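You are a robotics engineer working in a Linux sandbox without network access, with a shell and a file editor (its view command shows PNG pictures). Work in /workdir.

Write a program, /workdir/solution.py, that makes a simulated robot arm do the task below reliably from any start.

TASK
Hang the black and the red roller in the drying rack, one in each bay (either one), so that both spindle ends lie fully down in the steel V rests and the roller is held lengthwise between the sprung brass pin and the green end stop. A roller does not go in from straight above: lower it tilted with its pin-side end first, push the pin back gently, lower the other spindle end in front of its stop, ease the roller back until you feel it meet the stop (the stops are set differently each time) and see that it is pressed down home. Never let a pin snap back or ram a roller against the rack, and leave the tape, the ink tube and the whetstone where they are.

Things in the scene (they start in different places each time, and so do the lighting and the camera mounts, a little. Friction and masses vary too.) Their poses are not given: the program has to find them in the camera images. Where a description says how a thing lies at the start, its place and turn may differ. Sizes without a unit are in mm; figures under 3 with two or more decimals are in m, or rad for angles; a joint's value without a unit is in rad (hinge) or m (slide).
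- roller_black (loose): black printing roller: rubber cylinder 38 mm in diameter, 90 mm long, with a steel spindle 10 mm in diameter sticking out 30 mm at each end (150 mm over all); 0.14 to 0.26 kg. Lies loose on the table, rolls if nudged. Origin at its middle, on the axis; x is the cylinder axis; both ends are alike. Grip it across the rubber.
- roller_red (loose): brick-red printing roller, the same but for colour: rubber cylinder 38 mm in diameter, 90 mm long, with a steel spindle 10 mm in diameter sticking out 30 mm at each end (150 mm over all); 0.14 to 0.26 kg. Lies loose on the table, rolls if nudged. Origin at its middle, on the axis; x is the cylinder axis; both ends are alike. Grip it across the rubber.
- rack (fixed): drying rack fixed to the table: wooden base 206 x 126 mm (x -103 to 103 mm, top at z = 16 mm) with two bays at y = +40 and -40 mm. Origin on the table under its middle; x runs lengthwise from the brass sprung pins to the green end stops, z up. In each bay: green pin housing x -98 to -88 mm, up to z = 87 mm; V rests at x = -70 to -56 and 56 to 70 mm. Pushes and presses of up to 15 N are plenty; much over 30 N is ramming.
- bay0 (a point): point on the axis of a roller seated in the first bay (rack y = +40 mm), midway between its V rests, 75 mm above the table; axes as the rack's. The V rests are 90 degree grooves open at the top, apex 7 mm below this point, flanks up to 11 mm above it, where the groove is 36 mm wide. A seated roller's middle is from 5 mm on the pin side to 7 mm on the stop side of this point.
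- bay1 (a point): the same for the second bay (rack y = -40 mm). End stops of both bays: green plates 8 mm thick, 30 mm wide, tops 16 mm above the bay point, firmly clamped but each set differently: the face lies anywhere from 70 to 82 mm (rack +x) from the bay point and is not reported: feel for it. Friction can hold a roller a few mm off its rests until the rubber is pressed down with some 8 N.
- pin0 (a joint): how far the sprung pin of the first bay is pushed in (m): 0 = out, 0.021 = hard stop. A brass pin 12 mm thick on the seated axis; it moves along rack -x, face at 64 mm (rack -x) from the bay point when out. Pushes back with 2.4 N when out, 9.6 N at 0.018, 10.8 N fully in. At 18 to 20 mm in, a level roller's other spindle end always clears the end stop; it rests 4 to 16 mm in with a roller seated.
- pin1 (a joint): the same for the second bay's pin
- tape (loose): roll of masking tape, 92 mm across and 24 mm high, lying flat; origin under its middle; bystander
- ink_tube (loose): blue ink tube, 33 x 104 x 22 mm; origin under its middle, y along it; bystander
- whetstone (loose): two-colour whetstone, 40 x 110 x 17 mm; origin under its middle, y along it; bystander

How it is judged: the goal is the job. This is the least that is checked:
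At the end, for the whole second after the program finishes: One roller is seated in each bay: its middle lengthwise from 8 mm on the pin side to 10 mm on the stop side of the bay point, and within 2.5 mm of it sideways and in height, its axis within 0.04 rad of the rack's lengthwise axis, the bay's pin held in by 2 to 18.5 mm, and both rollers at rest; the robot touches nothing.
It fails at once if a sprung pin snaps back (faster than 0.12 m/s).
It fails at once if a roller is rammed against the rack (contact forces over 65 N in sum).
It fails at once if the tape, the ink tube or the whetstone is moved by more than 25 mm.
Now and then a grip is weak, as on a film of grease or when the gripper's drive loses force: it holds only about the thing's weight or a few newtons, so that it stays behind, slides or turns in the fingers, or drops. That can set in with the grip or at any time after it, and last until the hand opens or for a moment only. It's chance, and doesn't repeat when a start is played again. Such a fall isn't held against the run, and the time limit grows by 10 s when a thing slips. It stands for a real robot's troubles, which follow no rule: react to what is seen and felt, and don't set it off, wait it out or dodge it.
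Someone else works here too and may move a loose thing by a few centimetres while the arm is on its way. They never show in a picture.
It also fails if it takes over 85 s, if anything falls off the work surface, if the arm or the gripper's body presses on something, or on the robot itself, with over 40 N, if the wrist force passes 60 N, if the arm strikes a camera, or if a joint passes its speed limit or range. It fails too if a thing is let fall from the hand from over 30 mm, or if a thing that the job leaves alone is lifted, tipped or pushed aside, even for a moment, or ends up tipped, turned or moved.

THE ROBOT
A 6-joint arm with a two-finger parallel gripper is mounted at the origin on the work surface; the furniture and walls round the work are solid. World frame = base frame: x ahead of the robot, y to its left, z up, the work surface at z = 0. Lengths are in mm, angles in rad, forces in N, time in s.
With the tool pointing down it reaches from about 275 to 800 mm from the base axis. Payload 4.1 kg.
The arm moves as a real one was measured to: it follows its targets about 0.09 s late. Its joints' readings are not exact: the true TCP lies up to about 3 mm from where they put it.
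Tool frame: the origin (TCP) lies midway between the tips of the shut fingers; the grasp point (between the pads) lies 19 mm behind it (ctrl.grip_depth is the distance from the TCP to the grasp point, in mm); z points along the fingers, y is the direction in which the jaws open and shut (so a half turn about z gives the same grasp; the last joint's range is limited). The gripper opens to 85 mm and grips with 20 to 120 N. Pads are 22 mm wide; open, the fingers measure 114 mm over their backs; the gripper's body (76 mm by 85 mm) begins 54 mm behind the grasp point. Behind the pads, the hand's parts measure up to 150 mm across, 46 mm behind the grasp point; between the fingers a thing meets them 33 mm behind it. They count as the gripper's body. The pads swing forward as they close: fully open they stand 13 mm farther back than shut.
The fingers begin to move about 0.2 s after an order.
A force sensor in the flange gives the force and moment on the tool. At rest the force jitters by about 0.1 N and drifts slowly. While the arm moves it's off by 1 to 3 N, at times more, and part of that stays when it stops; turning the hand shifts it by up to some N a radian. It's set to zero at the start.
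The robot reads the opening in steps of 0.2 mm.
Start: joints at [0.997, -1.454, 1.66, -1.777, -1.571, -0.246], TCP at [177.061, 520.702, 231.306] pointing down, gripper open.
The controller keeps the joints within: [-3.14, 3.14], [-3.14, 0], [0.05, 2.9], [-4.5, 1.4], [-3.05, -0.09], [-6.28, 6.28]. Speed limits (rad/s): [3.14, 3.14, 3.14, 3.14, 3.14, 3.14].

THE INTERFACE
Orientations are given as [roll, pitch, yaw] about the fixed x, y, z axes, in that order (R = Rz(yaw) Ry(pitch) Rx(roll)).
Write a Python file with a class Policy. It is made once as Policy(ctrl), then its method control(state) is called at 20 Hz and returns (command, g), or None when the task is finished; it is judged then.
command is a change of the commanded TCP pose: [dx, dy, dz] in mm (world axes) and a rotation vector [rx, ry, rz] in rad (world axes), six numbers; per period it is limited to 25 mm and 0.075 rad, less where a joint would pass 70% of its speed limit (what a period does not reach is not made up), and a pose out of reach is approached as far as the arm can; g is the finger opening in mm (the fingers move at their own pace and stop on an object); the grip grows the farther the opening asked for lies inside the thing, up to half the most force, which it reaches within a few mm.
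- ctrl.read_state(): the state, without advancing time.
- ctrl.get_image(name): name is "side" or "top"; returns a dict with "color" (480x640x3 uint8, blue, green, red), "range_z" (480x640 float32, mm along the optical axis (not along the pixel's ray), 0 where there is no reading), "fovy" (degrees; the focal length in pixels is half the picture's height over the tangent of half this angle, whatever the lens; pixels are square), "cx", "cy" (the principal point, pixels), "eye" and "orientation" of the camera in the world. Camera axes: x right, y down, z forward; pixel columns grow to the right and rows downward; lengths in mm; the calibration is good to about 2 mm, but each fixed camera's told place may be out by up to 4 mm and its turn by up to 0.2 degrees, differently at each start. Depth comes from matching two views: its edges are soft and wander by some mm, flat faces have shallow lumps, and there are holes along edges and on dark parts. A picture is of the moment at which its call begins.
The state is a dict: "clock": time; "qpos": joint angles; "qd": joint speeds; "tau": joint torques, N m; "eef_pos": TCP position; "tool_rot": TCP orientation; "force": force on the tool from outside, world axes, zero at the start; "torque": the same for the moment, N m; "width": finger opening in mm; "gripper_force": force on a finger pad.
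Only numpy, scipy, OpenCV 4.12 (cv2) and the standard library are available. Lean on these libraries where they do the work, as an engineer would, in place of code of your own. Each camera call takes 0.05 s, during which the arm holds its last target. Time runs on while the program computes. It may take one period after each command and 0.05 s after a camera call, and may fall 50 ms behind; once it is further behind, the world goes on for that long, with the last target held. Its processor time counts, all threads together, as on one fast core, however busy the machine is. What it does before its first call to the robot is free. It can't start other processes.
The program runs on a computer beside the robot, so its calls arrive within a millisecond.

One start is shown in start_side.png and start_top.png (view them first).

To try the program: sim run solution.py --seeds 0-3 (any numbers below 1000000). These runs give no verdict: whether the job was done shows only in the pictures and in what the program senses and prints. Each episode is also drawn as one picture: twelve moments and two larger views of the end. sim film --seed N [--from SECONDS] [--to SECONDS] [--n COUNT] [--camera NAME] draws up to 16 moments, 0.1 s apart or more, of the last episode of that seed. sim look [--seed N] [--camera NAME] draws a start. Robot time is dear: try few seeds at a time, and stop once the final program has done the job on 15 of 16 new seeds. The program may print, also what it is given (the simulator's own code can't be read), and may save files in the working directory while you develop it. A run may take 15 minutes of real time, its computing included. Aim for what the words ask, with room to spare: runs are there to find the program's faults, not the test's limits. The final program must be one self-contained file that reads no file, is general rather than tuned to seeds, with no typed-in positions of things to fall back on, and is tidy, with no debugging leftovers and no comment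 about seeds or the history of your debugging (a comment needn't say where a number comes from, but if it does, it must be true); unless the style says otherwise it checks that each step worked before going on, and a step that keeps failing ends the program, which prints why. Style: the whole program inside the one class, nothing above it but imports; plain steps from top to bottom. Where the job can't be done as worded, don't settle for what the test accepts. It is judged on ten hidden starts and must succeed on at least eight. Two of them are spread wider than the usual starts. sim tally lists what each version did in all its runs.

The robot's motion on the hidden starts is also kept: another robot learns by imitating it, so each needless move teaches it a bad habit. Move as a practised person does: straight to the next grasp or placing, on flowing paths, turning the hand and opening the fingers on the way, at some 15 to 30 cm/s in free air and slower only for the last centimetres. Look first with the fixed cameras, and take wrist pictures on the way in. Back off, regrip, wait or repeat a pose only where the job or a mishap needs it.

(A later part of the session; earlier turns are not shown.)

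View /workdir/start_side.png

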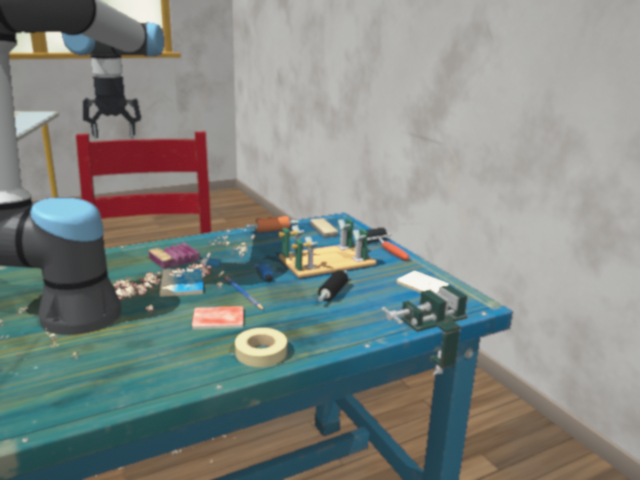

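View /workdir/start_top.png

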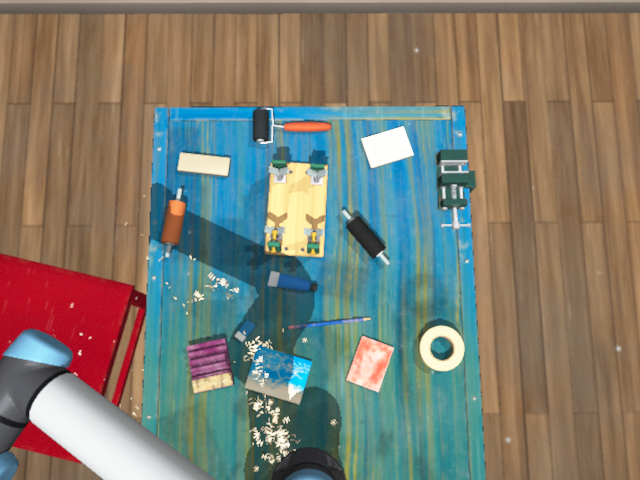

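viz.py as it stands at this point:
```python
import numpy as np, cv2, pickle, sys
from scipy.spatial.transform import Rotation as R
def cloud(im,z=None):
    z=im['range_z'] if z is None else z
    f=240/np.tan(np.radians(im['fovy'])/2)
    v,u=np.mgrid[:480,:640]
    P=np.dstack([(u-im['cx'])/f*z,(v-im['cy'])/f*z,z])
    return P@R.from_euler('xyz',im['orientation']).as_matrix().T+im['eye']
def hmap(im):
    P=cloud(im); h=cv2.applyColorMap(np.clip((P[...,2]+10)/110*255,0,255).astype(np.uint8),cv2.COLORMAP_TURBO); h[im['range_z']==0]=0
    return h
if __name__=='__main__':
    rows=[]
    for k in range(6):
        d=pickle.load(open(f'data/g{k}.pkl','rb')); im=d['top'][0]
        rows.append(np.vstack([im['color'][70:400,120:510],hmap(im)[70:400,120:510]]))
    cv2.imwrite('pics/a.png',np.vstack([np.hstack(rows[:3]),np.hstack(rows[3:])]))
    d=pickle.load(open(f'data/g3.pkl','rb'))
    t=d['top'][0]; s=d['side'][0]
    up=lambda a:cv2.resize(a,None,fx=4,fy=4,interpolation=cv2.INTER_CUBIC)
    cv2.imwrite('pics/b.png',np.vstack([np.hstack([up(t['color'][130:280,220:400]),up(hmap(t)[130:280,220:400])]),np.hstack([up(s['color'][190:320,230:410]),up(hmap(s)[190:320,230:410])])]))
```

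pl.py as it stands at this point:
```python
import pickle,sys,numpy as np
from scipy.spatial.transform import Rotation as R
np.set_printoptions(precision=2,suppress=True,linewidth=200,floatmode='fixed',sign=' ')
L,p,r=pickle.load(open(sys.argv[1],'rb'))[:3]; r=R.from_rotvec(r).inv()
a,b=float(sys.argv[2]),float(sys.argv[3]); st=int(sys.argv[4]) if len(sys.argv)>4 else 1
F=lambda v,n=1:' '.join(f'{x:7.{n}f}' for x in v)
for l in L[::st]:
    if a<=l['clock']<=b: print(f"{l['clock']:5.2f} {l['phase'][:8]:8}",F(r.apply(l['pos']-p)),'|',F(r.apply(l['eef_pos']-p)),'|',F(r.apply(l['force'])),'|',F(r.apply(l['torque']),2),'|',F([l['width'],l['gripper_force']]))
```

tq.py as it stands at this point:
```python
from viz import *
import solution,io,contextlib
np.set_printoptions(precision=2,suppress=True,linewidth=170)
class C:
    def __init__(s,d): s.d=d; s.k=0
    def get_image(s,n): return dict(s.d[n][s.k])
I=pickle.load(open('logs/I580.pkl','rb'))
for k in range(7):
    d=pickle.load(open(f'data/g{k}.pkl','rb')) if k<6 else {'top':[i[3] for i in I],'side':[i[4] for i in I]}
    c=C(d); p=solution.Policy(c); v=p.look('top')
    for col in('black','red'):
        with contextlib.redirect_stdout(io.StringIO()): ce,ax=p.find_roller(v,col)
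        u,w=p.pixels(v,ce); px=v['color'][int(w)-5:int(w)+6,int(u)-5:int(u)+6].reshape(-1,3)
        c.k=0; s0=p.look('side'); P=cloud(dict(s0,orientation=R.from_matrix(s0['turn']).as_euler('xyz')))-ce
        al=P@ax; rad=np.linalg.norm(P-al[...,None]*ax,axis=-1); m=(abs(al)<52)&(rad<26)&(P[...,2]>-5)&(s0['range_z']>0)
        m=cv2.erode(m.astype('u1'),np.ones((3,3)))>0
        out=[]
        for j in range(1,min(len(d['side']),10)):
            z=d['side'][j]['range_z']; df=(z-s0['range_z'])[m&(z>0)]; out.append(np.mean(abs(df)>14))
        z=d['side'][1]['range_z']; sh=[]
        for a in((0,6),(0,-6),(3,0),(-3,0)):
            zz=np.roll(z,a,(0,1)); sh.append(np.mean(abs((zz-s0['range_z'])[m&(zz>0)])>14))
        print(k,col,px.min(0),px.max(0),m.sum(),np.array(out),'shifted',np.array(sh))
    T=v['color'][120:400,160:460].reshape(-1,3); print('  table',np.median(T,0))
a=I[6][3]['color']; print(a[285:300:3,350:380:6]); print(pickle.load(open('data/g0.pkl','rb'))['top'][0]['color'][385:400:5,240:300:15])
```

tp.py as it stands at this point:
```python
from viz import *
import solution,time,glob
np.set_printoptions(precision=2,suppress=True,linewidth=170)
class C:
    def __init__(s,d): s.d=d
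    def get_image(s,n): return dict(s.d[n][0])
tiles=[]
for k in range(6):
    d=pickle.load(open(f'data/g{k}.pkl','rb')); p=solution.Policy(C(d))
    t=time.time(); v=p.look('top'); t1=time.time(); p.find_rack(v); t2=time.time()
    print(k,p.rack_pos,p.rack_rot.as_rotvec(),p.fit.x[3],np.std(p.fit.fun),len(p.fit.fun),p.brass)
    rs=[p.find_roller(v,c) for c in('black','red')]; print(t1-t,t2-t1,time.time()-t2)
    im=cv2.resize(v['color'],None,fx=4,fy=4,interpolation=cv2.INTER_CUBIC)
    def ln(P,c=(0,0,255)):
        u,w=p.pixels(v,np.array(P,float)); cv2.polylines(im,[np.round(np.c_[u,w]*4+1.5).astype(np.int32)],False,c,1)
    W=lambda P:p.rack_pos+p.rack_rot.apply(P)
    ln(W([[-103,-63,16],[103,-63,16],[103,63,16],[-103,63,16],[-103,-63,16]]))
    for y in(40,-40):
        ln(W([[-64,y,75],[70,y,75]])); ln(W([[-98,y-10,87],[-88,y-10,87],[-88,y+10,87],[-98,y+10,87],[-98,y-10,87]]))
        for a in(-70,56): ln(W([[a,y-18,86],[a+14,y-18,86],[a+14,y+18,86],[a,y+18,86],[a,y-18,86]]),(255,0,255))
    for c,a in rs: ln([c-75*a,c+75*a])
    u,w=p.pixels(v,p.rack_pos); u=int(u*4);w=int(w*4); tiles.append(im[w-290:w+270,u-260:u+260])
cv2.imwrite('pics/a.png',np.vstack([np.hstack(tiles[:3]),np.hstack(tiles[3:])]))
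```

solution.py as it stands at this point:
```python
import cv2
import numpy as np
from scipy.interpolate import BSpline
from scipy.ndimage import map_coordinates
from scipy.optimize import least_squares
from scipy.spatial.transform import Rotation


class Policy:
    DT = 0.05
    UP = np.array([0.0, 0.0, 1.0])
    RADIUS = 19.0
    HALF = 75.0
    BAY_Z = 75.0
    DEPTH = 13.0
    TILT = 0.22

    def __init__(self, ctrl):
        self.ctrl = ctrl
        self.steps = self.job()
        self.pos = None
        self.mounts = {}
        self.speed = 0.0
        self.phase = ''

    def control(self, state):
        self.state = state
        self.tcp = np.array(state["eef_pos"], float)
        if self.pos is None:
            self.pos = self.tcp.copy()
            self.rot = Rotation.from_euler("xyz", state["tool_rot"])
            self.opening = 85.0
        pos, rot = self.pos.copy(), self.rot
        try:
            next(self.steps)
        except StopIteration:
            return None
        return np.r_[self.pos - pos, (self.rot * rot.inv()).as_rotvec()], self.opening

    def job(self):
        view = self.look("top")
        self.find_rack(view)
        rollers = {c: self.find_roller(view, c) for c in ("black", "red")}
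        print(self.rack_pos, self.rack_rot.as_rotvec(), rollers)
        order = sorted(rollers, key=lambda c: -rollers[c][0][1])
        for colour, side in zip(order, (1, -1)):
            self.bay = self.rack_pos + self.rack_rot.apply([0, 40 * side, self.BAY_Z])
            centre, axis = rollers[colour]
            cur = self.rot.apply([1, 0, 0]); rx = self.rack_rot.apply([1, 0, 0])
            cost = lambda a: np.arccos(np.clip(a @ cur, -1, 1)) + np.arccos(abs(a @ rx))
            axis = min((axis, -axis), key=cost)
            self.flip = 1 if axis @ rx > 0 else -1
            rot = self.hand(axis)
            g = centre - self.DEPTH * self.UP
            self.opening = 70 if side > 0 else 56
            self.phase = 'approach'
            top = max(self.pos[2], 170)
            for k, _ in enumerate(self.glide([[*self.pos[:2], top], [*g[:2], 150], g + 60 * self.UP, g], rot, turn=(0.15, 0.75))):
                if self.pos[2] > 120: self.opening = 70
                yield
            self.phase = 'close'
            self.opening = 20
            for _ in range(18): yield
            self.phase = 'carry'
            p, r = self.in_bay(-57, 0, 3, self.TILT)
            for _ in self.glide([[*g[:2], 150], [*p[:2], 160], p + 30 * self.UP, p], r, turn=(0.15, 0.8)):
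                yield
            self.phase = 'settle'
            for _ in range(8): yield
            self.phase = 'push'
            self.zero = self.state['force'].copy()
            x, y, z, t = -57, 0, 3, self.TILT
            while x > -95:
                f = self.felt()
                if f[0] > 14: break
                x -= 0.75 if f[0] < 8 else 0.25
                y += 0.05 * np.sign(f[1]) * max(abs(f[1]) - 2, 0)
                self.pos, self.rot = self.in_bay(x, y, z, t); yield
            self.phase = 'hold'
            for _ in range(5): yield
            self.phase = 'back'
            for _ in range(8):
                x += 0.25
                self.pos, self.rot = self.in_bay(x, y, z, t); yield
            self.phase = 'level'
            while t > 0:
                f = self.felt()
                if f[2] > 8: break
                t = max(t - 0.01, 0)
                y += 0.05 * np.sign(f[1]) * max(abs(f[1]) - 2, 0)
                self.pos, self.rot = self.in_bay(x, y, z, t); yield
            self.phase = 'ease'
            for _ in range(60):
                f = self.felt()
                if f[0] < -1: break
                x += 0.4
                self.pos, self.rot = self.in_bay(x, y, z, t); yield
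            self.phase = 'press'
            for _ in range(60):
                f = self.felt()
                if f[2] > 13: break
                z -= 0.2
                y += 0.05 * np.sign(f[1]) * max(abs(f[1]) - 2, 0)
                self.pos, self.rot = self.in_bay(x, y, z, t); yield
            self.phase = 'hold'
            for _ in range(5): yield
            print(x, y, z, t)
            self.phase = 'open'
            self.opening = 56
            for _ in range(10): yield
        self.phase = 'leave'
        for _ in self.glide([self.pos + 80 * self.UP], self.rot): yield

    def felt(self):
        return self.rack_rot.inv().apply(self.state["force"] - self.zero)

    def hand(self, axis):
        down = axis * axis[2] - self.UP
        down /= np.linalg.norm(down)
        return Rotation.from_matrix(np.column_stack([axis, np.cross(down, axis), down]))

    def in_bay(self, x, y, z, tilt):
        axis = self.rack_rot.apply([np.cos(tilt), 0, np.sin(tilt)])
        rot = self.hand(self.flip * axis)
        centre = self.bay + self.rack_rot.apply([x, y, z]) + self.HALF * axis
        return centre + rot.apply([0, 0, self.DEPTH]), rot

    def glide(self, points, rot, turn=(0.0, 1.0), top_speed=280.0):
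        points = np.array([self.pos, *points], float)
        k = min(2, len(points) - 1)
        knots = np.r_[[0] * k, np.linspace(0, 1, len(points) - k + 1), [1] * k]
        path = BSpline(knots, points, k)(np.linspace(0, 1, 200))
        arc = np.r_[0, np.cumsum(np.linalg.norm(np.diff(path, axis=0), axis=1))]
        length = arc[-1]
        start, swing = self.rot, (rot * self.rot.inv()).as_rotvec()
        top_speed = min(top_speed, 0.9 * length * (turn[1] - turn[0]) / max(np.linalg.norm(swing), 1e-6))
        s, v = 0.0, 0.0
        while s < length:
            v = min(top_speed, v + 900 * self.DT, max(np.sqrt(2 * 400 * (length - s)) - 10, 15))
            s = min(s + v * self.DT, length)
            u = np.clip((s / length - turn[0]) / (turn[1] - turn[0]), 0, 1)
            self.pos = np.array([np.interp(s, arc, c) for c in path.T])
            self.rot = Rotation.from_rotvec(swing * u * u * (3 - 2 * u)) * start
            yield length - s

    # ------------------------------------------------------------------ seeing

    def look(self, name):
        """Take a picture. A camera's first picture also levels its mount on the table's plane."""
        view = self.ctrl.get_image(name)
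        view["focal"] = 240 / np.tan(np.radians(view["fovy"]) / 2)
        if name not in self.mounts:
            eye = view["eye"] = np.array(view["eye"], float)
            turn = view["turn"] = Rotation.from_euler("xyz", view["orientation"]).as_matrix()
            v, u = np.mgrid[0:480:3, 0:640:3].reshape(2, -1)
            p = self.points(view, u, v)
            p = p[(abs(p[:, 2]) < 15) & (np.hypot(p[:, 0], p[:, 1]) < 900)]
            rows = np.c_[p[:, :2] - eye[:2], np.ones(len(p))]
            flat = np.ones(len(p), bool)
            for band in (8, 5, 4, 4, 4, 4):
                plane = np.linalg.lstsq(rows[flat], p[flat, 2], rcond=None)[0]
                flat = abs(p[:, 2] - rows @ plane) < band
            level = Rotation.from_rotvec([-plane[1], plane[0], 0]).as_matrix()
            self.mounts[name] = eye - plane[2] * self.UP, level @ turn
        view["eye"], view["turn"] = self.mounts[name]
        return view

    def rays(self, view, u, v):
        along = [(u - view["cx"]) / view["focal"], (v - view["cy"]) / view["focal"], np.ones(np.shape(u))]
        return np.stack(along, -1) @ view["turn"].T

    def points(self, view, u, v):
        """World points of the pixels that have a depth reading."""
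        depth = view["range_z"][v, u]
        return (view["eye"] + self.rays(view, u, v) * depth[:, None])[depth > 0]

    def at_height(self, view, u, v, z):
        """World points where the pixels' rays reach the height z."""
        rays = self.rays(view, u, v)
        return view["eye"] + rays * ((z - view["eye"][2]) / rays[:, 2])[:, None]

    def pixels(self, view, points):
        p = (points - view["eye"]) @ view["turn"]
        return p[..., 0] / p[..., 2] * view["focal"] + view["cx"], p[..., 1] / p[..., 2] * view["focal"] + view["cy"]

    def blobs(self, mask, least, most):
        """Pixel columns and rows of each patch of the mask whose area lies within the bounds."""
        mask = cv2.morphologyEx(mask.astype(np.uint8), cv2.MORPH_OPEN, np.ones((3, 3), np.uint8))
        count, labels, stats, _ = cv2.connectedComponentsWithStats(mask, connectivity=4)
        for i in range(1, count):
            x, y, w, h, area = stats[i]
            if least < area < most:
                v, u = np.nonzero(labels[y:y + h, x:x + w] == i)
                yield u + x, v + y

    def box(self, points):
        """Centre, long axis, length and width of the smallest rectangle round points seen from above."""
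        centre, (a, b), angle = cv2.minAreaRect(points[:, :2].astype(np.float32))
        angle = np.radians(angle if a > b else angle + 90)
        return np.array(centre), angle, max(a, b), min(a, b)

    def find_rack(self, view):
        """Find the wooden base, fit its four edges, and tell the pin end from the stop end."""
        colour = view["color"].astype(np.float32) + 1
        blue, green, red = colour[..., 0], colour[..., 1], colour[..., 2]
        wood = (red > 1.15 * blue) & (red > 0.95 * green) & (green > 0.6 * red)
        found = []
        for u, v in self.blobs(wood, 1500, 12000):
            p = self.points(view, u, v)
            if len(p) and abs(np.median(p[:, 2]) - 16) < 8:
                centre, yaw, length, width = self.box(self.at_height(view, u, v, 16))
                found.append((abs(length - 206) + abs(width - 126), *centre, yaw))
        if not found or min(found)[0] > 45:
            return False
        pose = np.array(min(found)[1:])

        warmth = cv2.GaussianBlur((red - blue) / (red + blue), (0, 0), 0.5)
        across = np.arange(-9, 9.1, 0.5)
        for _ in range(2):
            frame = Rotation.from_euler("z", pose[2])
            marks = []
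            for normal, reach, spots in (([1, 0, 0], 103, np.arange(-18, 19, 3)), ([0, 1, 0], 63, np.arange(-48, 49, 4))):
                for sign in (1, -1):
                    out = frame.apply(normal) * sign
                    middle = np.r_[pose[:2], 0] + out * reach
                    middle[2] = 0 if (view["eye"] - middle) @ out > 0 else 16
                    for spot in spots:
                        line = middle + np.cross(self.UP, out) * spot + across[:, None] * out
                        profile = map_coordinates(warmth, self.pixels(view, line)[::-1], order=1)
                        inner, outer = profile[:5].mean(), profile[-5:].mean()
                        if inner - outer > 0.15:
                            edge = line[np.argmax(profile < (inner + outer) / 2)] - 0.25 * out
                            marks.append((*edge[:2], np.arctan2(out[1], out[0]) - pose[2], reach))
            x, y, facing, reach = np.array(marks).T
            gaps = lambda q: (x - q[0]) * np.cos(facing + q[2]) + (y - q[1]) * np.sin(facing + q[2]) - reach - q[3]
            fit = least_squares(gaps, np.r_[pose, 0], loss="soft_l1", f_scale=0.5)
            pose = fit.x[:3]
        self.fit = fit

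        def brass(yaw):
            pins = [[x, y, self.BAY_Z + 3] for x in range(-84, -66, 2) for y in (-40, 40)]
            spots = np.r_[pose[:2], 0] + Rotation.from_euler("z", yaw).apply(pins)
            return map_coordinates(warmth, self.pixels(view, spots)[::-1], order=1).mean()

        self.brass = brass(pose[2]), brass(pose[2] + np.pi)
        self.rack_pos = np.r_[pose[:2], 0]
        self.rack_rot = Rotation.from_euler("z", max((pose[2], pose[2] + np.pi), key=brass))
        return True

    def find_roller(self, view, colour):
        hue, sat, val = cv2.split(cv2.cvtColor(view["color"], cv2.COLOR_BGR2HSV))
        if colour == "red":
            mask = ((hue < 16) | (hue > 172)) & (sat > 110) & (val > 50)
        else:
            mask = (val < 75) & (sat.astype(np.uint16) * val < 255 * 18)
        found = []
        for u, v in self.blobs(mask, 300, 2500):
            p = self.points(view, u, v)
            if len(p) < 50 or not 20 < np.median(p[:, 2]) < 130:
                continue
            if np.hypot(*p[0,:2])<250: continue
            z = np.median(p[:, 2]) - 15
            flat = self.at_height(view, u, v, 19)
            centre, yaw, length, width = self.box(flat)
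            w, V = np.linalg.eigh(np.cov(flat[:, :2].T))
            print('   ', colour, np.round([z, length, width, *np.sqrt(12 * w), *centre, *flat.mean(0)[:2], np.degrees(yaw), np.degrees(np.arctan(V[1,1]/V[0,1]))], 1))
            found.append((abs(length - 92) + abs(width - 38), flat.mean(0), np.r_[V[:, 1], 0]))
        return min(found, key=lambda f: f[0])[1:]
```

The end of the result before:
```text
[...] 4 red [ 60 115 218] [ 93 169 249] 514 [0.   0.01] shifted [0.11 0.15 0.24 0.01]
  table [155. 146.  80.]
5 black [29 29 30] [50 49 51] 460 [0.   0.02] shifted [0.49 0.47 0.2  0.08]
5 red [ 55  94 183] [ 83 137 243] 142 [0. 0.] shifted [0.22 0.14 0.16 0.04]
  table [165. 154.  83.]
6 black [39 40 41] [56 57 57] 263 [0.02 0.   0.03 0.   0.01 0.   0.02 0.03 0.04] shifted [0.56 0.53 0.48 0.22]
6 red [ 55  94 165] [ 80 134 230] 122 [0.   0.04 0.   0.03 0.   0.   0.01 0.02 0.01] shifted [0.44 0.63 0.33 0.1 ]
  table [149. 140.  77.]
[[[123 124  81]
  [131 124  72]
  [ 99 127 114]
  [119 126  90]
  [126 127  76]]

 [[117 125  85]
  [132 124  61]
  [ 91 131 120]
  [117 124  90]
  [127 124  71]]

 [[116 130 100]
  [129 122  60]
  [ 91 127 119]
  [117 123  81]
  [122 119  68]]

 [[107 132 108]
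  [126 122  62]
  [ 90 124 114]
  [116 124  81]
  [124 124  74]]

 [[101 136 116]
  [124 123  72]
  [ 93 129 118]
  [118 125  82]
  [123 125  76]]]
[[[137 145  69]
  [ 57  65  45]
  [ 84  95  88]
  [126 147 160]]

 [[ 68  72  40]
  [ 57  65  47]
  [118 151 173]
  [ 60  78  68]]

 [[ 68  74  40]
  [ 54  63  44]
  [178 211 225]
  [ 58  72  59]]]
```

```bash
cd /workdir; cp solution.py v0.py; cat > solution.py <<'E'
import cv2
import numpy as np
from scipy.interpolate import BSpline
from scipy.ndimage import map_coordinates
from scipy.optimize import least_squares
from scipy.spatial.transform import Rotation


class Policy:
    """Hangs the two rollers in the drying rack. Lengths are in mm, forces in N.

    Each step is a generator: it sets the wanted pose and opening and yields once per period.
    A step that can go wrong returns what went wrong, or None when it worked.
    In the rack, a held roller is placed by its tilt and by its "tip": the middle of its
    pin-side end face, measured from the bay point along the rack's axes.
    """

    UP = np.array([0.0, 0.0, 1.0])
    PERIOD = 0.05
    TRIES = 5

    RADIUS = 19.0          # of the rubber
    HALF = 75.0            # half a roller's length
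    BAY_Z = 75.0
    PIN_X = -64.0          # the face of a pin that is out
    REST_X = -56.0         # the inner face of the pin-side V rest

    DEPTH = 13.0           # the held roller's axis lies this far behind the TCP
    LEVER = 0.26           # m from the force sensor to the held roller
    OPEN, AJAR, SHUT = 64.0, 54.0, 20.0
    CLEAR_Z = 140.0        # TCP height at which a held roller clears the rack
    STEEP = 0.30           # tilt at which the rubber clears the end stop on the way in
    SHALLOW = 0.19         # tilt at which the spindle still clears it
    LEANING = 0.15         # tilt of a roller that lies in the V and on top of the stop

    def __init__(self, ctrl):
        self.ctrl = ctrl
        self.mounts = {}
        self.rollers = {}
        self.rack_error = np.zeros(3)
        self.speed = 0.0
        self.sent = None
        self.steps = self.job()

    def control(self, state):
        self.state = state
        self.tcp = np.array(state["eef_pos"], float)
        self.tcp_rot = Rotation.from_euler("xyz", state["tool_rot"])
        if self.sent is None:
            self.sent = self.pos, self.rot = self.tcp, self.tcp_rot
            self.opening = self.OPEN
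        try:
            next(self.steps)
        except StopIteration:
            return None
        pos, rot = self.sent
        shift, turn = self.pos - pos, (self.rot * rot.inv()).as_rotvec()
        share = 1 / max(1, np.linalg.norm(shift) / 20, np.linalg.norm(turn) / 0.07)
        self.sent = pos + share * shift, Rotation.from_rotvec(share * turn) * rot
        return share * np.r_[shift, turn], self.opening

    # ---------------------------------------------------------------- the job

    def job(self):
        self.home = self.pos
        top, side = self.look("top"), self.look("side")
        if not self.find_rack(top):
            print("Stopped: the rack is not to be seen.")
            return
        for colour in ("black", "red"):
            self.sight(colour, top, side)
        for colour in ("black", "red"):
            if colour not in self.rollers and not (yield from self.search(colour)):
                print(f"Stopped: the {colour} roller is not to be seen.")
                return

        # The nearer roller goes first, each into the bay on its own side.
        places = {colour: roller["centre"] for colour, roller in self.rollers.items()}
        left = max(places, key=lambda colour: places[colour] @ self.rack_rot.apply([0, 1, 0]))
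        for colour in sorted(places, key=lambda colour: np.linalg.norm(places[colour] - self.pos)):
            self.bay = self.rack_pos + self.rack_rot.apply([0, 40 if colour == left else -40, self.BAY_Z])
            trouble = yield from self.hang(colour)
            if trouble:
                print(f"Stopped at the {colour} roller: {trouble}.")
                return
            del self.rollers[colour]

        yield from self.glide([self.pos + 60 * self.UP], self.rot)
        yield from self.settle()
        print("Both rollers hang in the rack.")

    def hang(self, colour):
        """Fetch one roller and seat it in the bay, starting afresh after a mishap."""
        spot = self.rollers[colour]
        for _ in range(self.TRIES):
            trouble = yield from self.reach(colour)
            trouble = trouble or (yield from self.grip())
            trouble = trouble or (yield from self.carry())
            trouble = trouble or (yield from self.find_pin())
            trouble = trouble or (yield from self.insert())
            if not trouble:
                return (yield from self.release())
            print(f"The {colour} roller: {trouble}.")
            if self.holding():
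                spot = self.rollers[colour] if self.rollers[colour]["centre"][2] == self.RADIUS else spot
                yield from self.put_down(spot)
            if not (yield from self.search(colour)):
                return "it is not to be seen"
        return f"{self.TRIES} tries failed"

    def reach(self, colour):
        """Bring the open hand round the roller, watching on the way that it stays where it was."""
        while True:
            roller = self.rollers[colour]
            now, lengthwise = self.rot.apply([1, 0, 0]), self.rack_rot.apply([1, 0, 0])
            turning = lambda axis: np.arccos(np.clip(axis @ now, -1, 1))
            rot = self.hand(min((roller["axis"], -roller["axis"]), key=turning))
            self.flip = 1 if rot.apply([1, 0, 0]) @ lengthwise > 0 else -1
            goal = roller["centre"] + rot.apply([0, 0, self.DEPTH])
            looked = np.linalg.norm(goal - self.pos) < 300
            checked, calm = False, []
            for left in self.travel(goal, rot, creep=(25, 70)):
                if self.pos[2] > 100:
                    self.opening = roller["opening"]
                if not looked and left < 300:
                    looked = True
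                    if self.sight(colour) and self.rollers[colour] is not roller:
                        break
                if not checked and left < 70:
                    checked = True
                    if self.has_moved(roller):
                        yield from self.brake()
                        return "it has been moved"
                if left > 35:
                    calm = calm[-7:] + [self.state["force"][2]]
                elif calm and self.state["force"][2] > np.mean(calm) + 12:
                    self.pos, self.speed = self.tcp, 0.0
                    return "a finger met something on the way down"
                yield
            else:
                return None

    def grip(self):
        """Close on the roller; open and close again if the drive gives no force."""
        for _ in range(3):
            self.opening = self.SHUT
            yield from self.wait(1.2, until=lambda: self.state["gripper_force"] > 45 or self.state["width"] < 28)
            if not self.holding():
                return "it is not between the fingers"
            if self.state["gripper_force"] > 25:
                return None
            yield from self.release()
        return "the grip stays weak"

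    def carry(self):
        """Carry the roller to just above the pin-side V rest, tilting it on the way."""
        self.tip, self.tilt = self.rack_error + [self.PIN_X + 11, 0, 15], self.STEEP
        for _ in self.travel(*self.in_bay(self.tip, self.tilt), creep=(5, 50)):
            if not self.holding():
                yield from self.brake()
                return "it slipped out of the fingers"
            yield
        yield from self.settle()
        return None

    def find_pin(self):
        """Slide the tip down into the mouth of the V and along it until it touches the pin."""
        for _ in range(3):
            yield from self.tare()
            if not self.holding():
                return "it slipped out of the fingers"
            floor, end = self.tip[2] - 10, self.tip[0] - 24
            while True:
                along, across, up = self.felt()
                if along > 1.2 or up > 4 or self.tip[0] < end:
                    break
                sink = min(1.5, self.tip[2] - floor)
                yield from self.nudge(-0.6 if sink > 0 else -1.0, self.give(across, 1.0), -sink)
            if self.tip[0] < end:
                return "its end found no pin"
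            touch = self.felt_tip()
            self.tip[0] = touch[0] - 1.0
            self.tip[2] = touch[2]
            yield from self.nudge(0, 0, 0)

            # The pin yields at a few newtons; a rest does not, and the top of anything pushes up.
            if up <= 4:
                for _ in range(4):
                    yield from self.nudge(-0.4, self.give(self.felt()[1], 1.0), 0)
                    if self.felt()[0] > 7:
                        break
                along, across, up = self.felt()
                if along <= 7 and up <= 4:
                    self.touch_x = touch[0] + 0.4
                    return None
            if up > 4:
                aside = 0 if abs(across) < 0.3 * up else 4 * np.sign(across)
                again = touch + [5 if aside else 12, aside, 6]
            else:
                again = touch + [1, 0, 7]
            yield from self.shift(touch + [1.5, 0, 3], self.tilt, 0.2)
            yield from self.shift(again, self.tilt, 0.4)
            yield from self.settle()
        return "its end keeps meeting the rack short of the pin"

    def insert(self):
        """From the touch on the pin to pressed home, with a fresh grip in place if it slips."""
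        trouble = yield from self.bed_tip()
        if trouble:
            yield from self.shift(self.tip + [6, 0, 3], self.tilt, 0.4)
            return trouble
        for _ in range(3):
            trouble = yield from self.push_pin()
            trouble = trouble or (yield from self.lower_end())
            trouble = trouble or (yield from self.meet_stop())
            if not trouble:
                return (yield from self.press_home())
            print(f"Gripping afresh: {trouble}.")
            yield from self.let_pin_out()
            trouble = yield from self.regrip([self.touch_x + 1, *self.bed], self.LEANING)
            if trouble:
                return trouble
            yield from self.shift(self.tip + [0, 0, 1], self.SHALLOW + 0.03, 0.3)
        return "it will not go in"

    def bed_tip(self):
        """Lower the tip to the bottom of the V, giving way sideways, to learn where the groove lies."""
        steady, floor = 0, self.tip[2] - 12
        for _ in range(60):
            along, across, up = self.felt()
            steady = steady + 1 if up > 2.5 and abs(across) < 1.2 else 0
            if steady >= 3:
                self.bed = self.felt_tip()[1:]
                self.rack_error = np.r_[0.5 * (self.touch_x - self.PIN_X), self.bed]
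                return None
            if self.tip[2] < floor or not self.holding():
                break
            ahead = 0.2 if self.tip[0] > self.touch_x - 7 else 0.0
            yield from self.nudge(-ahead, self.give(across, 0.6), np.clip(0.14 * (up - 4), -0.6, 0.2))
        return "its end does not settle in the V"

    def push_pin(self):
        """Push the pin about 19 mm in, easing the tilt, and feel that it pushes back as it should."""
        goal = self.touch_x - 21
        for _ in range(80):
            along, across, _ = self.felt()
            depth = self.touch_x - self.felt_tip()[0]
            if along > 14 and depth > 14:
                yield from self.shift([self.felt_tip()[0] + 1.3, *self.tip[1:]], self.SHALLOW, 0.2)
                return None
            if along > 16:
                return "the pin is blocked"
            if along < 0.4 * depth - 1.5:
                return "it slides in the fingers"
            if self.tip[0] < goal + 0.1 and along > 8.5:
                return None
            step = np.clip(0.35 * (self.tip[0] - goal), 0.3, 1.2)
            rise = np.clip(self.bed[1] + 1.2 - self.tip[2], -0.4, 0.4)
            yield from self.nudge(-step, self.give(across, 1.5), rise, max(self.SHALLOW - self.tilt, -0.008))
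        return "the pin does not go in"

    def lower_end(self):
        """Turn the roller about its tip until it is level, its far end in front of the stop."""
        calm = self.felt()[2]
        while self.tilt > 0:
            along, across, up = self.felt()
            if along < 4:
                return None if self.tilt < 0.1 else "it slides in the fingers"
            if up > calm + 4:
                return None if self.tilt < 0.06 else "its far end came down on the stop"
            yield from self.nudge(0, self.give(across, 2.0), 0, -min(self.tilt, 0.012))
        return None

    def meet_stop(self):
        """Ease the roller back, the pin following, until the stop takes the pin's force off the hand."""
        recent = [self.felt()[0]] * 3
        while self.tip[0] < self.touch_x + 2:
            along, across, _ = self.felt()
            if along < recent[-3] - 2 or along < 0.5:
                self.tip[0] = self.felt_tip()[0]
                return None if self.tip[0] < self.touch_x - 1.5 else "it met no stop"
            recent.append(along)
            yield from self.nudge(0.6, self.give(across, 2.0), 0)
        return "it met no stop"

    def press_home(self):
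        """Press the roller down without leaning on the stop, until it bears firmly at the V's depth."""
        for _ in range(3):
            firm = 0
            for _ in range(60):
                along, across, up = self.felt()
                height = self.felt_tip()[2] + self.HALF * self.tilt - self.bed[1]
                firm = firm + 1 if up > 12 and abs(along) < 3 else 0
                if firm >= 4 and height < 1.2:
                    return None
                if height < -4:
                    break
                wanted = 14 if firm < 4 else 20
                yield from self.nudge(np.clip(0.025 * (along - 0.5), -0.2, 0.2), self.give(across, 1.5),
                                      np.clip(0.03 * (up - wanted), -0.35, 0.2), -min(self.tilt, 0.003))
            print("Gripping afresh: it is not pressed home yet.")
            if (yield from self.regrip([self.tip[0], self.bed[0], self.bed[1] + 1], 0.0)):
                break
        return None

    def let_pin_out(self):
        """Back off slowly, the far end just over the stop, until the pin no longer pushes."""
        yield from self.shift([self.felt_tip()[0], *self.tip[1:]], max(self.tilt, self.SHALLOW), 0.4)
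        while self.felt()[0] > 1.0 and self.tip[0] < self.touch_x + 1:
            yield from self.nudge(0.8, 0, 0)
        for _ in range(20):
            if self.felt()[2] > 4:
                break
            yield from self.nudge(0, 0, 0, max(self.LEANING - self.tilt, -0.012))
            if self.tilt <= self.LEANING + 1e-6:
                break

    def regrip(self, tip, tilt):
        """Let go of a roller that the rack carries, and grip it again where it lies."""
        yield from self.release()
        yield from self.shift(tip, tilt, 0.4)
        return (yield from self.grip())

    def release(self):
        self.opening = self.AJAR
        yield from self.wait(1.5, until=lambda: self.state["width"] > self.AJAR - 6)
        return None if self.state["width"] > self.AJAR - 6 else "the fingers do not open"

    def put_down(self, spot):
        """Lay a badly held roller back on the table."""
        now = self.rot.apply([1, 0, 0])
        rot = self.hand(spot["axis"] * np.copysign(1, spot["axis"] @ now))
        calm = []
        for left in self.travel(spot["centre"] - self.DEPTH * self.UP, rot, creep=(45, 45), height=self.CLEAR_Z + 30):
            if left > 55 or not calm:
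                calm = calm[-7:] + [self.state["force"][2]]
            elif self.state["force"][2] > np.mean(calm) + 12:
                self.pos, self.speed = self.tcp, 0.0
                break
            yield
        yield from self.settle()
        yield from self.release()

    def search(self, colour):
        """Draw the arm out of the top camera's way until the roller is seen lying still."""
        self.opening = self.AJAR
        bearing = np.arctan2(self.pos[1], self.pos[0])
        lookouts = [[320 * np.cos(b), 320 * np.sin(b), 170] for b in (bearing - 0.25, bearing + 0.6)]
        for lookout in (*lookouts, self.home):
            level = self.rot.apply([1, 0, 0]) * [1, 1, 0]
            for _ in self.travel(np.array(lookout), self.hand(level / np.linalg.norm(level))):
                yield
            for _ in range(12):
                before = self.rollers.get(colour)
                if not self.sight(colour, tolerance=2.5):
                    break
                if self.rollers[colour] is before:
                    return True
                yield from self.wait(0.15)
        return False

    # ----------------------------------------------------------------- moving

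    def hand(self, axis):
        """The hand's orientation for a grip from above across a roller with this axis."""
        down = axis * axis[2] - self.UP
        down /= np.linalg.norm(down)
        return Rotation.from_matrix(np.column_stack([axis, np.cross(down, axis), down]))

    def in_bay(self, tip, tilt):
        """The hand's pose that puts the held roller's tip and tilt as given."""
        axis = self.rack_rot.apply([np.cos(tilt), 0, np.sin(tilt)])
        rot = self.hand(self.flip * axis)
        return self.bay + self.rack_rot.apply(tip) + self.HALF * axis + rot.apply([0, 0, self.DEPTH]), rot

    def nudge(self, dx, dy, dz, dtilt=0.0):
        self.tip, self.tilt = self.tip + [dx, dy, dz], self.tilt + dtilt
        self.pos, self.rot = self.in_bay(self.tip, self.tilt)
        yield

    def shift(self, tip, tilt, seconds):
        count = round(seconds / self.PERIOD)
        step = np.r_[tip - self.tip, tilt - self.tilt] / count
        for _ in range(count):
            yield from self.nudge(*step)

    def travel(self, goal, rot, creep=(0, 0), height=CLEAR_Z):
        """Arc over everything on the table to the goal, leaving and arriving vertically when low."""
        points = []
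        if np.linalg.norm((goal - self.pos)[:2]) > 3:
            points += [[*self.pos[:2], z] for z in (height - 60, height) if z > self.pos[2] + 10]
            points += [[*goal[:2], z] for z in (height, height - 60) if z > goal[2] + 10]
        return self.glide(points + [goal], rot, creep, low=min(height - 35, max(self.pos[2], goal[2])))

    def glide(self, points, rot, creep=(0, 0), low=0.0):
        """Follow a spline, turning the hand on the part above the height low; yields the way left.

        creep is the length of the slow last stretch and the speed on it.
        """
        points = np.array([self.pos, *points], float)
        degree = min(2, len(points) - 1)
        knots = np.r_[[0] * degree, np.linspace(0, 1, len(points) - degree + 1), [1] * degree]
        path = BSpline(knots, points, degree)(np.linspace(0, 1, 160))
        gaps = np.linalg.norm(np.diff(path, axis=0), axis=1) + 1e-6
        arc = np.r_[0, np.cumsum(gaps)]

        start, swing = self.rot, (rot * self.rot.inv()).as_rotvec()
        high = arc[path[:, 2] >= max(low, 100)]
        first, last = (high[0], min(high[-1], arc[-1] - 10)) if len(high) and np.ptp(high) > 20 else (0, arc[-1])
        turned = np.clip((arc - first) / (last - first), 0, 1)
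        turned = turned ** 2 * (3 - 2 * turned)

        heading = np.diff(path, axis=0) / gaps[:, None]
        bend = np.r_[0, np.linalg.norm(np.diff(heading, axis=0), axis=1) / gaps[1:], 0]
        twist = np.linalg.norm(swing) * np.gradient(turned, arc)
        speed = np.minimum(np.sqrt(1000 / (bend + 1e-6)), 1.3 / (twist + 1e-6)).clip(max=280)
        speed[arc > arc[-1] - creep[0]] = np.minimum(speed, creep[1])[arc > arc[-1] - creep[0]]
        speed[0], speed[-1] = max(self.speed, 10), 10
        for i in range(1, len(arc)):
            speed[i] = min(speed[i], np.sqrt(speed[i - 1] ** 2 + 2 * 800 * gaps[i - 1]))
        for i in range(len(arc) - 2, -1, -1):
            speed[i] = min(speed[i], np.sqrt(speed[i + 1] ** 2 + 2 * 600 * gaps[i]))
        times = np.r_[0, np.cumsum(2 * gaps / (speed[1:] + speed[:-1]))]

        t, clock = 0.0, self.state["clock"] - self.PERIOD
        while t < times[-1]:
            t, clock = t + min(self.state["clock"] - clock, 2 * self.PERIOD), self.state["clock"]
            self.pos = np.array([np.interp(t, times, c) for c in path.T])
            self.rot = Rotation.from_rotvec(swing * np.interp(t, times, turned)) * start
            self.speed = np.interp(t, times, speed)
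            yield arc[-1] - np.interp(t, times, arc)
        self.speed = 0.0

    def brake(self):
        self.pos, self.rot = self.sent
        self.speed = 0.0
        yield from self.wait(0.15)

    def settle(self):
        yield
        yield from self.wait(0.5, until=lambda: np.linalg.norm(self.tcp - self.pos) < 0.6)

    def wait(self, seconds, until=lambda: False):
        end = self.state["clock"] + seconds
        while self.state["clock"] < end - 0.01 and not until():
            yield

    # ---------------------------------------------------------------- feeling

    def holding(self):
        return self.opening == self.SHUT and 30 < self.state["width"] < 44

    def wrench(self):
        """Force on the roller along, across and up; the first two from the moment, which is less noisy."""
        moment = self.rack_rot.inv().apply(self.state["torque"]) / self.LEVER
        return np.array([-moment[1], moment[0], self.state["force"][2]])

    def tare(self):
        samples = []
        for _ in range(3):
            yield
            samples.append(self.wrench())
        self.zero = np.mean(samples, axis=0)

    def felt(self):
        return self.wrench() - self.zero

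    def felt_tip(self):
        """Where the tip is by the joints' readings."""
        tip = self.tcp - self.tcp_rot.apply([self.flip * self.HALF, 0, self.DEPTH])
        return self.rack_rot.inv().apply(tip - self.bay)

    def give(self, force, slack):
        """The sideways step that yields to a force beyond the slack."""
        return np.clip(0.08 * (force - np.clip(force, -slack, slack)), -0.4, 0.4)

    # ----------------------------------------------------------------- seeing

E
python3 - <<'E'
s=open('/workdir/v0.py').read()
a=s.index('    def look(self'); b=s.index('    def find_roller')
t=s[a:b].replace("        self.fit = fit\n","").replace("        self.brass = brass(pose[2]), brass(pose[2] + np.pi)\n","")
t+='''    def find_roller(self, view, colour):
        """Centre and axis of the roller of this colour, or None unless its whole rubber is in view."""
        picture = cv2.GaussianBlur(view["color"], (0, 0), 0.5).astype(np.float32)
        blue, green, red = cv2.split(picture)
        most, least = cv2.max(cv2.max(blue, green), red), cv2.min(cv2.min(blue, green), red)
        if colour == "red":
            masks = [(green < share * red) & (blue < 0.7 * red) & (green > 0.3 * red) for share in (0.76, 0.68)]
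        else:
            masks = [(most < dark) & (most - least < tint * most + 4) for dark, tint in ((85, 0.25), (65, 0.14))]
        best, best_misfit = None, 1.0
        for u, v in (blob for mask in masks for blob in self.blobs(mask, 400, 1800)):
            p = self.points(view, u, v)
            if len(p) < 100 or not (20 < np.median(p[:, 2]) < 130 and np.hypot(*p[0, :2]) > 200):
                continue
            z = np.median(p[:, 2]) - 0.8 * self.RADIUS
            on_table = z < self.RADIUS + 7
            flat = self.at_height(view, u, v, self.RADIUS if on_table else z)
            _, _, length, width = self.box(flat)
            misfit = max(abs(length - 92) / 9, abs(width - 38) / 7)
            if misfit < best_misfit:
                centre = flat.mean(axis=0)
                axis = np.r_[np.linalg.eigh(np.cov(flat[:, :2].T))[1][:, 1], 0]
                if not on_table:
                    p = p[abs((p - centre) @ axis) < 32]
                    axis[2] = np.polyfit((p - centre) @ axis, p[:, 2], 1)[0]
                best, best_misfit = (centre, axis / np.linalg.norm(axis)), misfit
        return best

    def sight(self, colour, top=None, side=None, tolerance=4.0):
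        """Look for a roller from above; its record is replaced only if it lies somewhere new."""
        top = top or self.look("top")
        found = self.find_roller(top, colour)
        if found is None:
            return False
        centre, axis = found
        known = self.rollers.get(colour)
        if not known or np.linalg.norm(centre - known["centre"]) > tolerance or abs(axis @ known["axis"]) < 0.998:
            self.rollers[colour] = {"centre": centre, "axis": axis, "side": side or self.look("side"),
                                    "opening": self.room(top, centre, axis)}
        return True

    def around(self, view, centre, reach):
        """The pixels within reach of a point and the world points that they show, as images."""
        u, v = np.round(self.pixels(view, centre)).astype(int)
        r = int(reach * view["focal"] / np.linalg.norm(centre - view["eye"]))
        v, u = np.mgrid[max(v - r, 0):min(v + r, 480), max(u - r, 0):min(u + r, 640)]
        depth = view["range_z"][v, u]
        return depth, view["eye"] + self.rays(view, u, v) * depth[..., None]

    def room(self, view, centre, axis):
        """The widest opening at which the fingers clear what lies beside the roller."""
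        _, points = self.around(view, centre, 90)
        along, across, down = np.moveaxis((points - centre) @ self.hand(axis).as_matrix(), -1, 0)
        for opening in (self.OPEN, self.AJAR):
            backs = opening / 2 + np.where(-down > 25, 36, 18)
            inside = (abs(along) < 18) & (abs(across) > 27) & (abs(across) < backs) & (down < 6) & (down > -100)
            if cv2.erode(inside.astype(np.uint8), np.ones((2, 2), np.uint8)).sum() < 4:
                return opening
        return 48.0

    def has_moved(self, roller):
        """Compare the side camera's depth at the roller with what it was; the hand hides it from above."""
        (old, before), (new, after) = (self.around(view, roller["centre"], 110) for view in (roller["side"], self.look("side")))

        def near(points, length, radius):
            along = (points - roller["centre"]) @ roller["axis"]
            off = np.linalg.norm(points - roller["centre"] - along[..., None] * roller["axis"], axis=-1)
            return (abs(along) < length) & (off < radius) & (points[..., 2] > roller["centre"][2] - 6)

        solid = lambda mask: cv2.erode(mask.astype(np.uint8), np.ones((3, 3), np.uint8)) > 0
        rubber = solid(near(before, 52, 26)) & (new > 0) & (new > old - 60)
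        gone = rubber & (abs(new - old) > 14)
        come = solid(near(after, 85, 50) & (after[..., 2] < roller["centre"][2] + 24) & (new < old - 14) & (before[..., 2] < 10))
        return gone.sum() + come.sum() > 0.18 * rubber.sum() + 8
'''
open('/workdir/solution.py','a').write(t)
E
cat > wrap.txt <<'E'

import pickle
_Base = Policy
class Policy(_Base):
    def __init__(s, ctrl):
        super().__init__(ctrl); s.L=[]; s.I=[]; s.last=None
    def look(s,n):
        v=super().look(n)
        if len(s.I)<22: s.I.append((s.state['clock'],n,s.tcp,dict(v)))
        return v
    def has_moved(s,r):
        m=super().has_moved(r); return m
    def control(s, st):
        r = super().control(st)
        g=s.steps; names=[]
        while g is not None and hasattr(g,'gi_code'): names.append(g.gi_code.co_name); g=g.gi_yieldfrom
        names=[n for n in names if n not in('nudge','wait','shift','glide','hang','insert')]
        ph=names[-1] if names else 'end'
        ft=s.felt() if hasattr(s,'zero') else np.zeros(3)
        tip=(s.tip.copy(),s.felt_tip(),s.tilt) if hasattr(s,'tip') else (np.zeros(3),np.zeros(3),0)
        s.L.append(dict(st, phase=ph, pos=s.pos.copy(), rot=s.rot.as_rotvec(), g=s.opening, felt=ft, tip=tip))
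        if ph!=s.last and s.last=='press_home': print(f"  t={st['clock']:.1f} touch {s.touch_x:.1f} bed {s.bed.round(1)} tip {tip[1].round(1)} felt {ft.round(1)} pin {s.touch_x-tip[1][0]:.1f}")
        s.last=ph
        if r is None:
            k=f'{s.rack_pos[0]:.0f}_{s.rack_pos[1]:.0f}'; print('log',k, 'yaw',s.rack_rot.as_rotvec()[2].round(2))
            pickle.dump((s.L,s.rack_pos,s.rack_rot.as_rotvec()),open(f'/workdir/logs/L{k}.pkl','wb'))
            pickle.dump(s.I,open(f'/workdir/logs/I{k}.pkl','wb'))
        return r
E
cat > pl.py <<'E'
import pickle,sys,numpy as np
from scipy.spatial.transform import Rotation as R
L,p,r=pickle.load(open(sys.argv[1],'rb'))[:3]; r=R.from_rotvec(r).inv()
a,b=float(sys.argv[2]),float(sys.argv[3]); st=int(sys.argv[4]) if len(sys.argv)>4 else 1
F=lambda v,n=1:' '.join(f'{x:6.{n}f}' for x in v)
for l in L[::st]:
    if a<=l['clock']<=b:
        if l['phase'] in('reach','carry','search','put_down','job','grip'): print(f"{l['clock']:5.2f} {l['phase'][:8]:8}",F(l['eef_pos'],0),F([l['tool_rot'][2]],2),'|',F(r.apply(l['force'])),'|',F([l['width'],l['gripper_force']]))
        else: print(f"{l['clock']:5.2f} {l['phase'][:8]:8}",F(l['tip'][0]),F([l['tip'][2]],3),'|',F(l['tip'][1]),'|',F(l['felt']),'|',F(r.apply(l['force'])[:2]),'|',F([l['width'],l['gripper_force']],0))
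E
cat > tp.py <<'E'
from viz import *
import solution,time
np.set_printoptions(precision=2,suppress=True,linewidth=170)
class C:
    def __init__(s,d): s.d=d; s.k=0
    def get_image(s,n): return dict(s.d[n][s.k])
I=pickle.load(open('logs/I580.pkl','rb'))
for k in range(7):
    d=pickle.load(open(f'data/g{k}.pkl','rb')) if k<6 else {'top':[i[3] for i in I],'side':[i[4] for i in I]}
    c=C(d); p=solution.Policy(c); v=p.look('top'); p.find_rack(v)
    for col in('black','red'):
        c.k=0; t=time.time(); p.sight(col); t=time.time()-t; r=p.rollers[col]; o=[]
        for c.k in range(1,min(len(d['top']),9)):
            f=p.find_roller(p.look('top'),col); o.append((bool(p.has_moved(r)), None if f is None else float(np.linalg.norm(f[0]-r['centre']).round(1))))
        print(k,col,r['centre'],r['axis'],r['opening'],round(t,3),o)
E
python3 tp.py
```

```text
0 black [ 457.15 -140.58   19.  ] [0.6 0.8 0. ] 64.0 0.022 [(False, 0.1), (False, 0.0)]
0 red [435.63 222.22  19.  ] [-0.91 -0.42  0.  ] 64.0 0.009 [(False, 0.1), (False, 0.0)]
1 black [ 475.41 -157.45   19.  ] [0.18 0.98 0.  ] 64.0 0.032 [(False, 0.1), (False, 0.0)]
1 red [457.35 162.97  19.  ] [0.17 0.99 0.  ] 64.0 0.02 [(False, 0.2), (False, 0.0)]
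2 black [ 456.38 -200.35   19.  ] [0.67 0.74 0.  ] 64.0 0.072 [(False, 0.2), (False, 0.1)]
2 red [472.82 265.54  19.  ] [-0.57  0.82  0.  ] 64.0 0.017 [(False, 0.1), (False, 0.0)]
3 black [ 493.1  -106.36   19.  ] [0.43 0.9  0.  ] 64.0 0.079 [(False, 0.0), (False, 0.0)]
3 red [505.87 220.91  19.  ] [-0.74 -0.68  0.  ] 64.0 0.019 [(False, 0.0), (False, 0.1)]
4 black [426.32 196.42  19.  ] [0.49 0.87 0.  ] 64.0 0.099 [(False, 0.1), (False, 0.0)]
4 red [ 476.55 -198.9    19.  ] [-1.    0.03  0.  ] 64.0 0.024 [(False, 0.0), (False, 0.0)]
5 black [ 435.25 -300.69   19.  ] [0.57 0.82 0.  ] 64.0 0.071 [(False, 0.0), (False, 0.1)]
5 red [522.22 133.91  19.  ] [-0.91  0.42  0.  ] 64.0 0.016 [(False, 0.0), (False, 0.1)]
6 black [ 492.25 -105.92   19.  ] [0.43 0.9  0.  ] 64.0 0.022 [(False, 0.0), (False, 0.1), (False, 0.0), (False, 0.0), (False, 0.0), (False, 0.1), (False, 0.0), (False, 0.1)]
6 red [505.05 221.42  19.  ] [-0.74 -0.68  0.  ] 64.0 0.021 [(False, 0.0), (False, 0.0), (False, 0.1), (False, 0.1), (False, None), (False, None), (False, None), (False, None)]
```

```bash
cd /workdir; python3 - <<'E'
s=open('solution.py').read()
s=s.replace("""        self.opening = self.AJAR
        bearing =""","""        self.rollers.pop(colour, None)
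        self.opening = self.AJAR
        bearing =""")
s=s.replace("        self.ctrl = ctrl\n","        cv2.setNumThreads(1)\n        self.ctrl = ctrl\n")
open('solution.py','w').write(s)
E
python3 tp.py | cut -c1-75; cat solution.py wrap.txt > dev.py; sim run dev.py --seeds 0-2
```

```text
0 black [ 457.15 -140.58   19.  ] [0.6 0.8 0. ] 64.0 0.033 [(False, 0.1), (
0 red [435.63 222.22  19.  ] [-0.91 -0.42  0.  ] 64.0 0.017 [(False, 0.1), 
1 black [ 475.41 -157.45   19.  ] [0.18 0.98 0.  ] 64.0 0.036 [(False, 0.1)
1 red [457.35 162.97  19.  ] [0.17 0.99 0.  ] 64.0 0.025 [(False, 0.2), (Fa
2 black [ 456.38 -200.35   19.  ] [0.67 0.74 0.  ] 64.0 0.035 [(False, 0.2)
2 red [472.82 265.54  19.  ] [-0.57  0.82  0.  ] 64.0 0.025 [(False, 0.1), 
3 black [ 493.1  -106.36   19.  ] [0.43 0.9  0.  ] 64.0 0.078 [(False, 0.0)
3 red [505.87 220.91  19.  ] [-0.74 -0.68  0.  ] 64.0 0.017 [(False, 0.0), 
4 black [426.32 196.42  19.  ] [0.49 0.87 0.  ] 64.0 0.071 [(False, 0.1), (
4 red [ 476.55 -198.9    19.  ] [-1.    0.03  0.  ] 64.0 0.016 [(False, 0.0
5 black [ 435.25 -300.69   19.  ] [0.57 0.82 0.  ] 64.0 0.1 [(False, 0.0), 
5 red [522.22 133.91  19.  ] [-0.91  0.42  0.  ] 64.0 0.018 [(False, 0.0), 
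6 black [ 492.25 -105.92   19.  ] [0.43 0.9  0.  ] 64.0 0.036 [(False, 0.0)
6 red [505.05 221.42  19.  ] [-0.74 -0.68  0.  ] 64.0 0.022 [(False, 0.0), 
seed 0: ran (25.3 s)
  peaks (forces smoothed over 0.04 s; joint_speed as a share of its limit): {'wrist_N': 13.98, 'joint_speed': 0.54}
  printed:
      t=10.2 touch -64.3 bed [-0.   3.1] tip [-76.2  -0.    2.6] felt [-0.2 -0.9 12.9] pin 11.9
    Gripping afresh: it is not pressed home yet.
      t=21.6 touch -67.5 bed [-0.   6.6] tip [-70.9   0.    2.4] felt [-1.3 -0.1  9.1] pin 3.4
      t=23.1 touch -67.5 bed [-0.   6.6] tip [-71.    0.1   7.5] felt [-0.4  0.5 12.9] pin 3.5
    Both rollers hang in the rack.
    log 580_41 yaw -0.21
seed 1: ran (25.3 s)
  peaks (forces smoothed over 0.04 s; joint_speed as a share of its limit): {'wrist_N': 12.54, 'joint_speed': 0.6}
  printed:
      t=11.4 touch -65.2 bed [-0.   3.1] tip [-72.6  -0.2   1.2] felt [ 0.2  0.6 13.1] pin 7.4
      t=23.1 touch -62.8 bed [-0.1  6.3] tip [-71.8  -0.3   2.5] felt [-0.1  0.5 13.2] pin 8.9
    Both rollers hang in the rack.
    log 569_-13 yaw 0.18
seed 2: ran (28.7 s)
  peaks (forces smoothed over 0.04 s; joint_speed as a share of its limit): {'wrist_N': 25.27, 'joint_speed': 0.56}; upsets: ['roller_black was moved 19 mm at 14.2 s']
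  printed:
    Gripping afresh: it is not pressed home yet.
      t=11.5 touch -62.2 bed [0.  1.1] tip [-80.9   1.1   5.1] felt [ 0.5 -0.2 20.1] pin 18.7
      t=13.2 touch -62.2 bed [0.  1.1] tip [-81.9   1.2   2.1] felt [-0.5 -0.1 13.9] pin 19.7
    The black roller: it has been moved.
      t=26.4 touch -63.5 bed [-0.   4.4] tip [-74.1  -0.    1.4] felt [-0.6  0.2 12.6] pin 10.6
    Both rollers hang in the rack.
    log 560_-0 yaw -0.18
seed 0 drawn, picture: /workdir/pics/film_10_0.png
seed 1 drawn, picture: /workdir/pics/film_10_1.png
seed 2 drawn, picture: /workdir/pics/film_10_2.png
3 run
```

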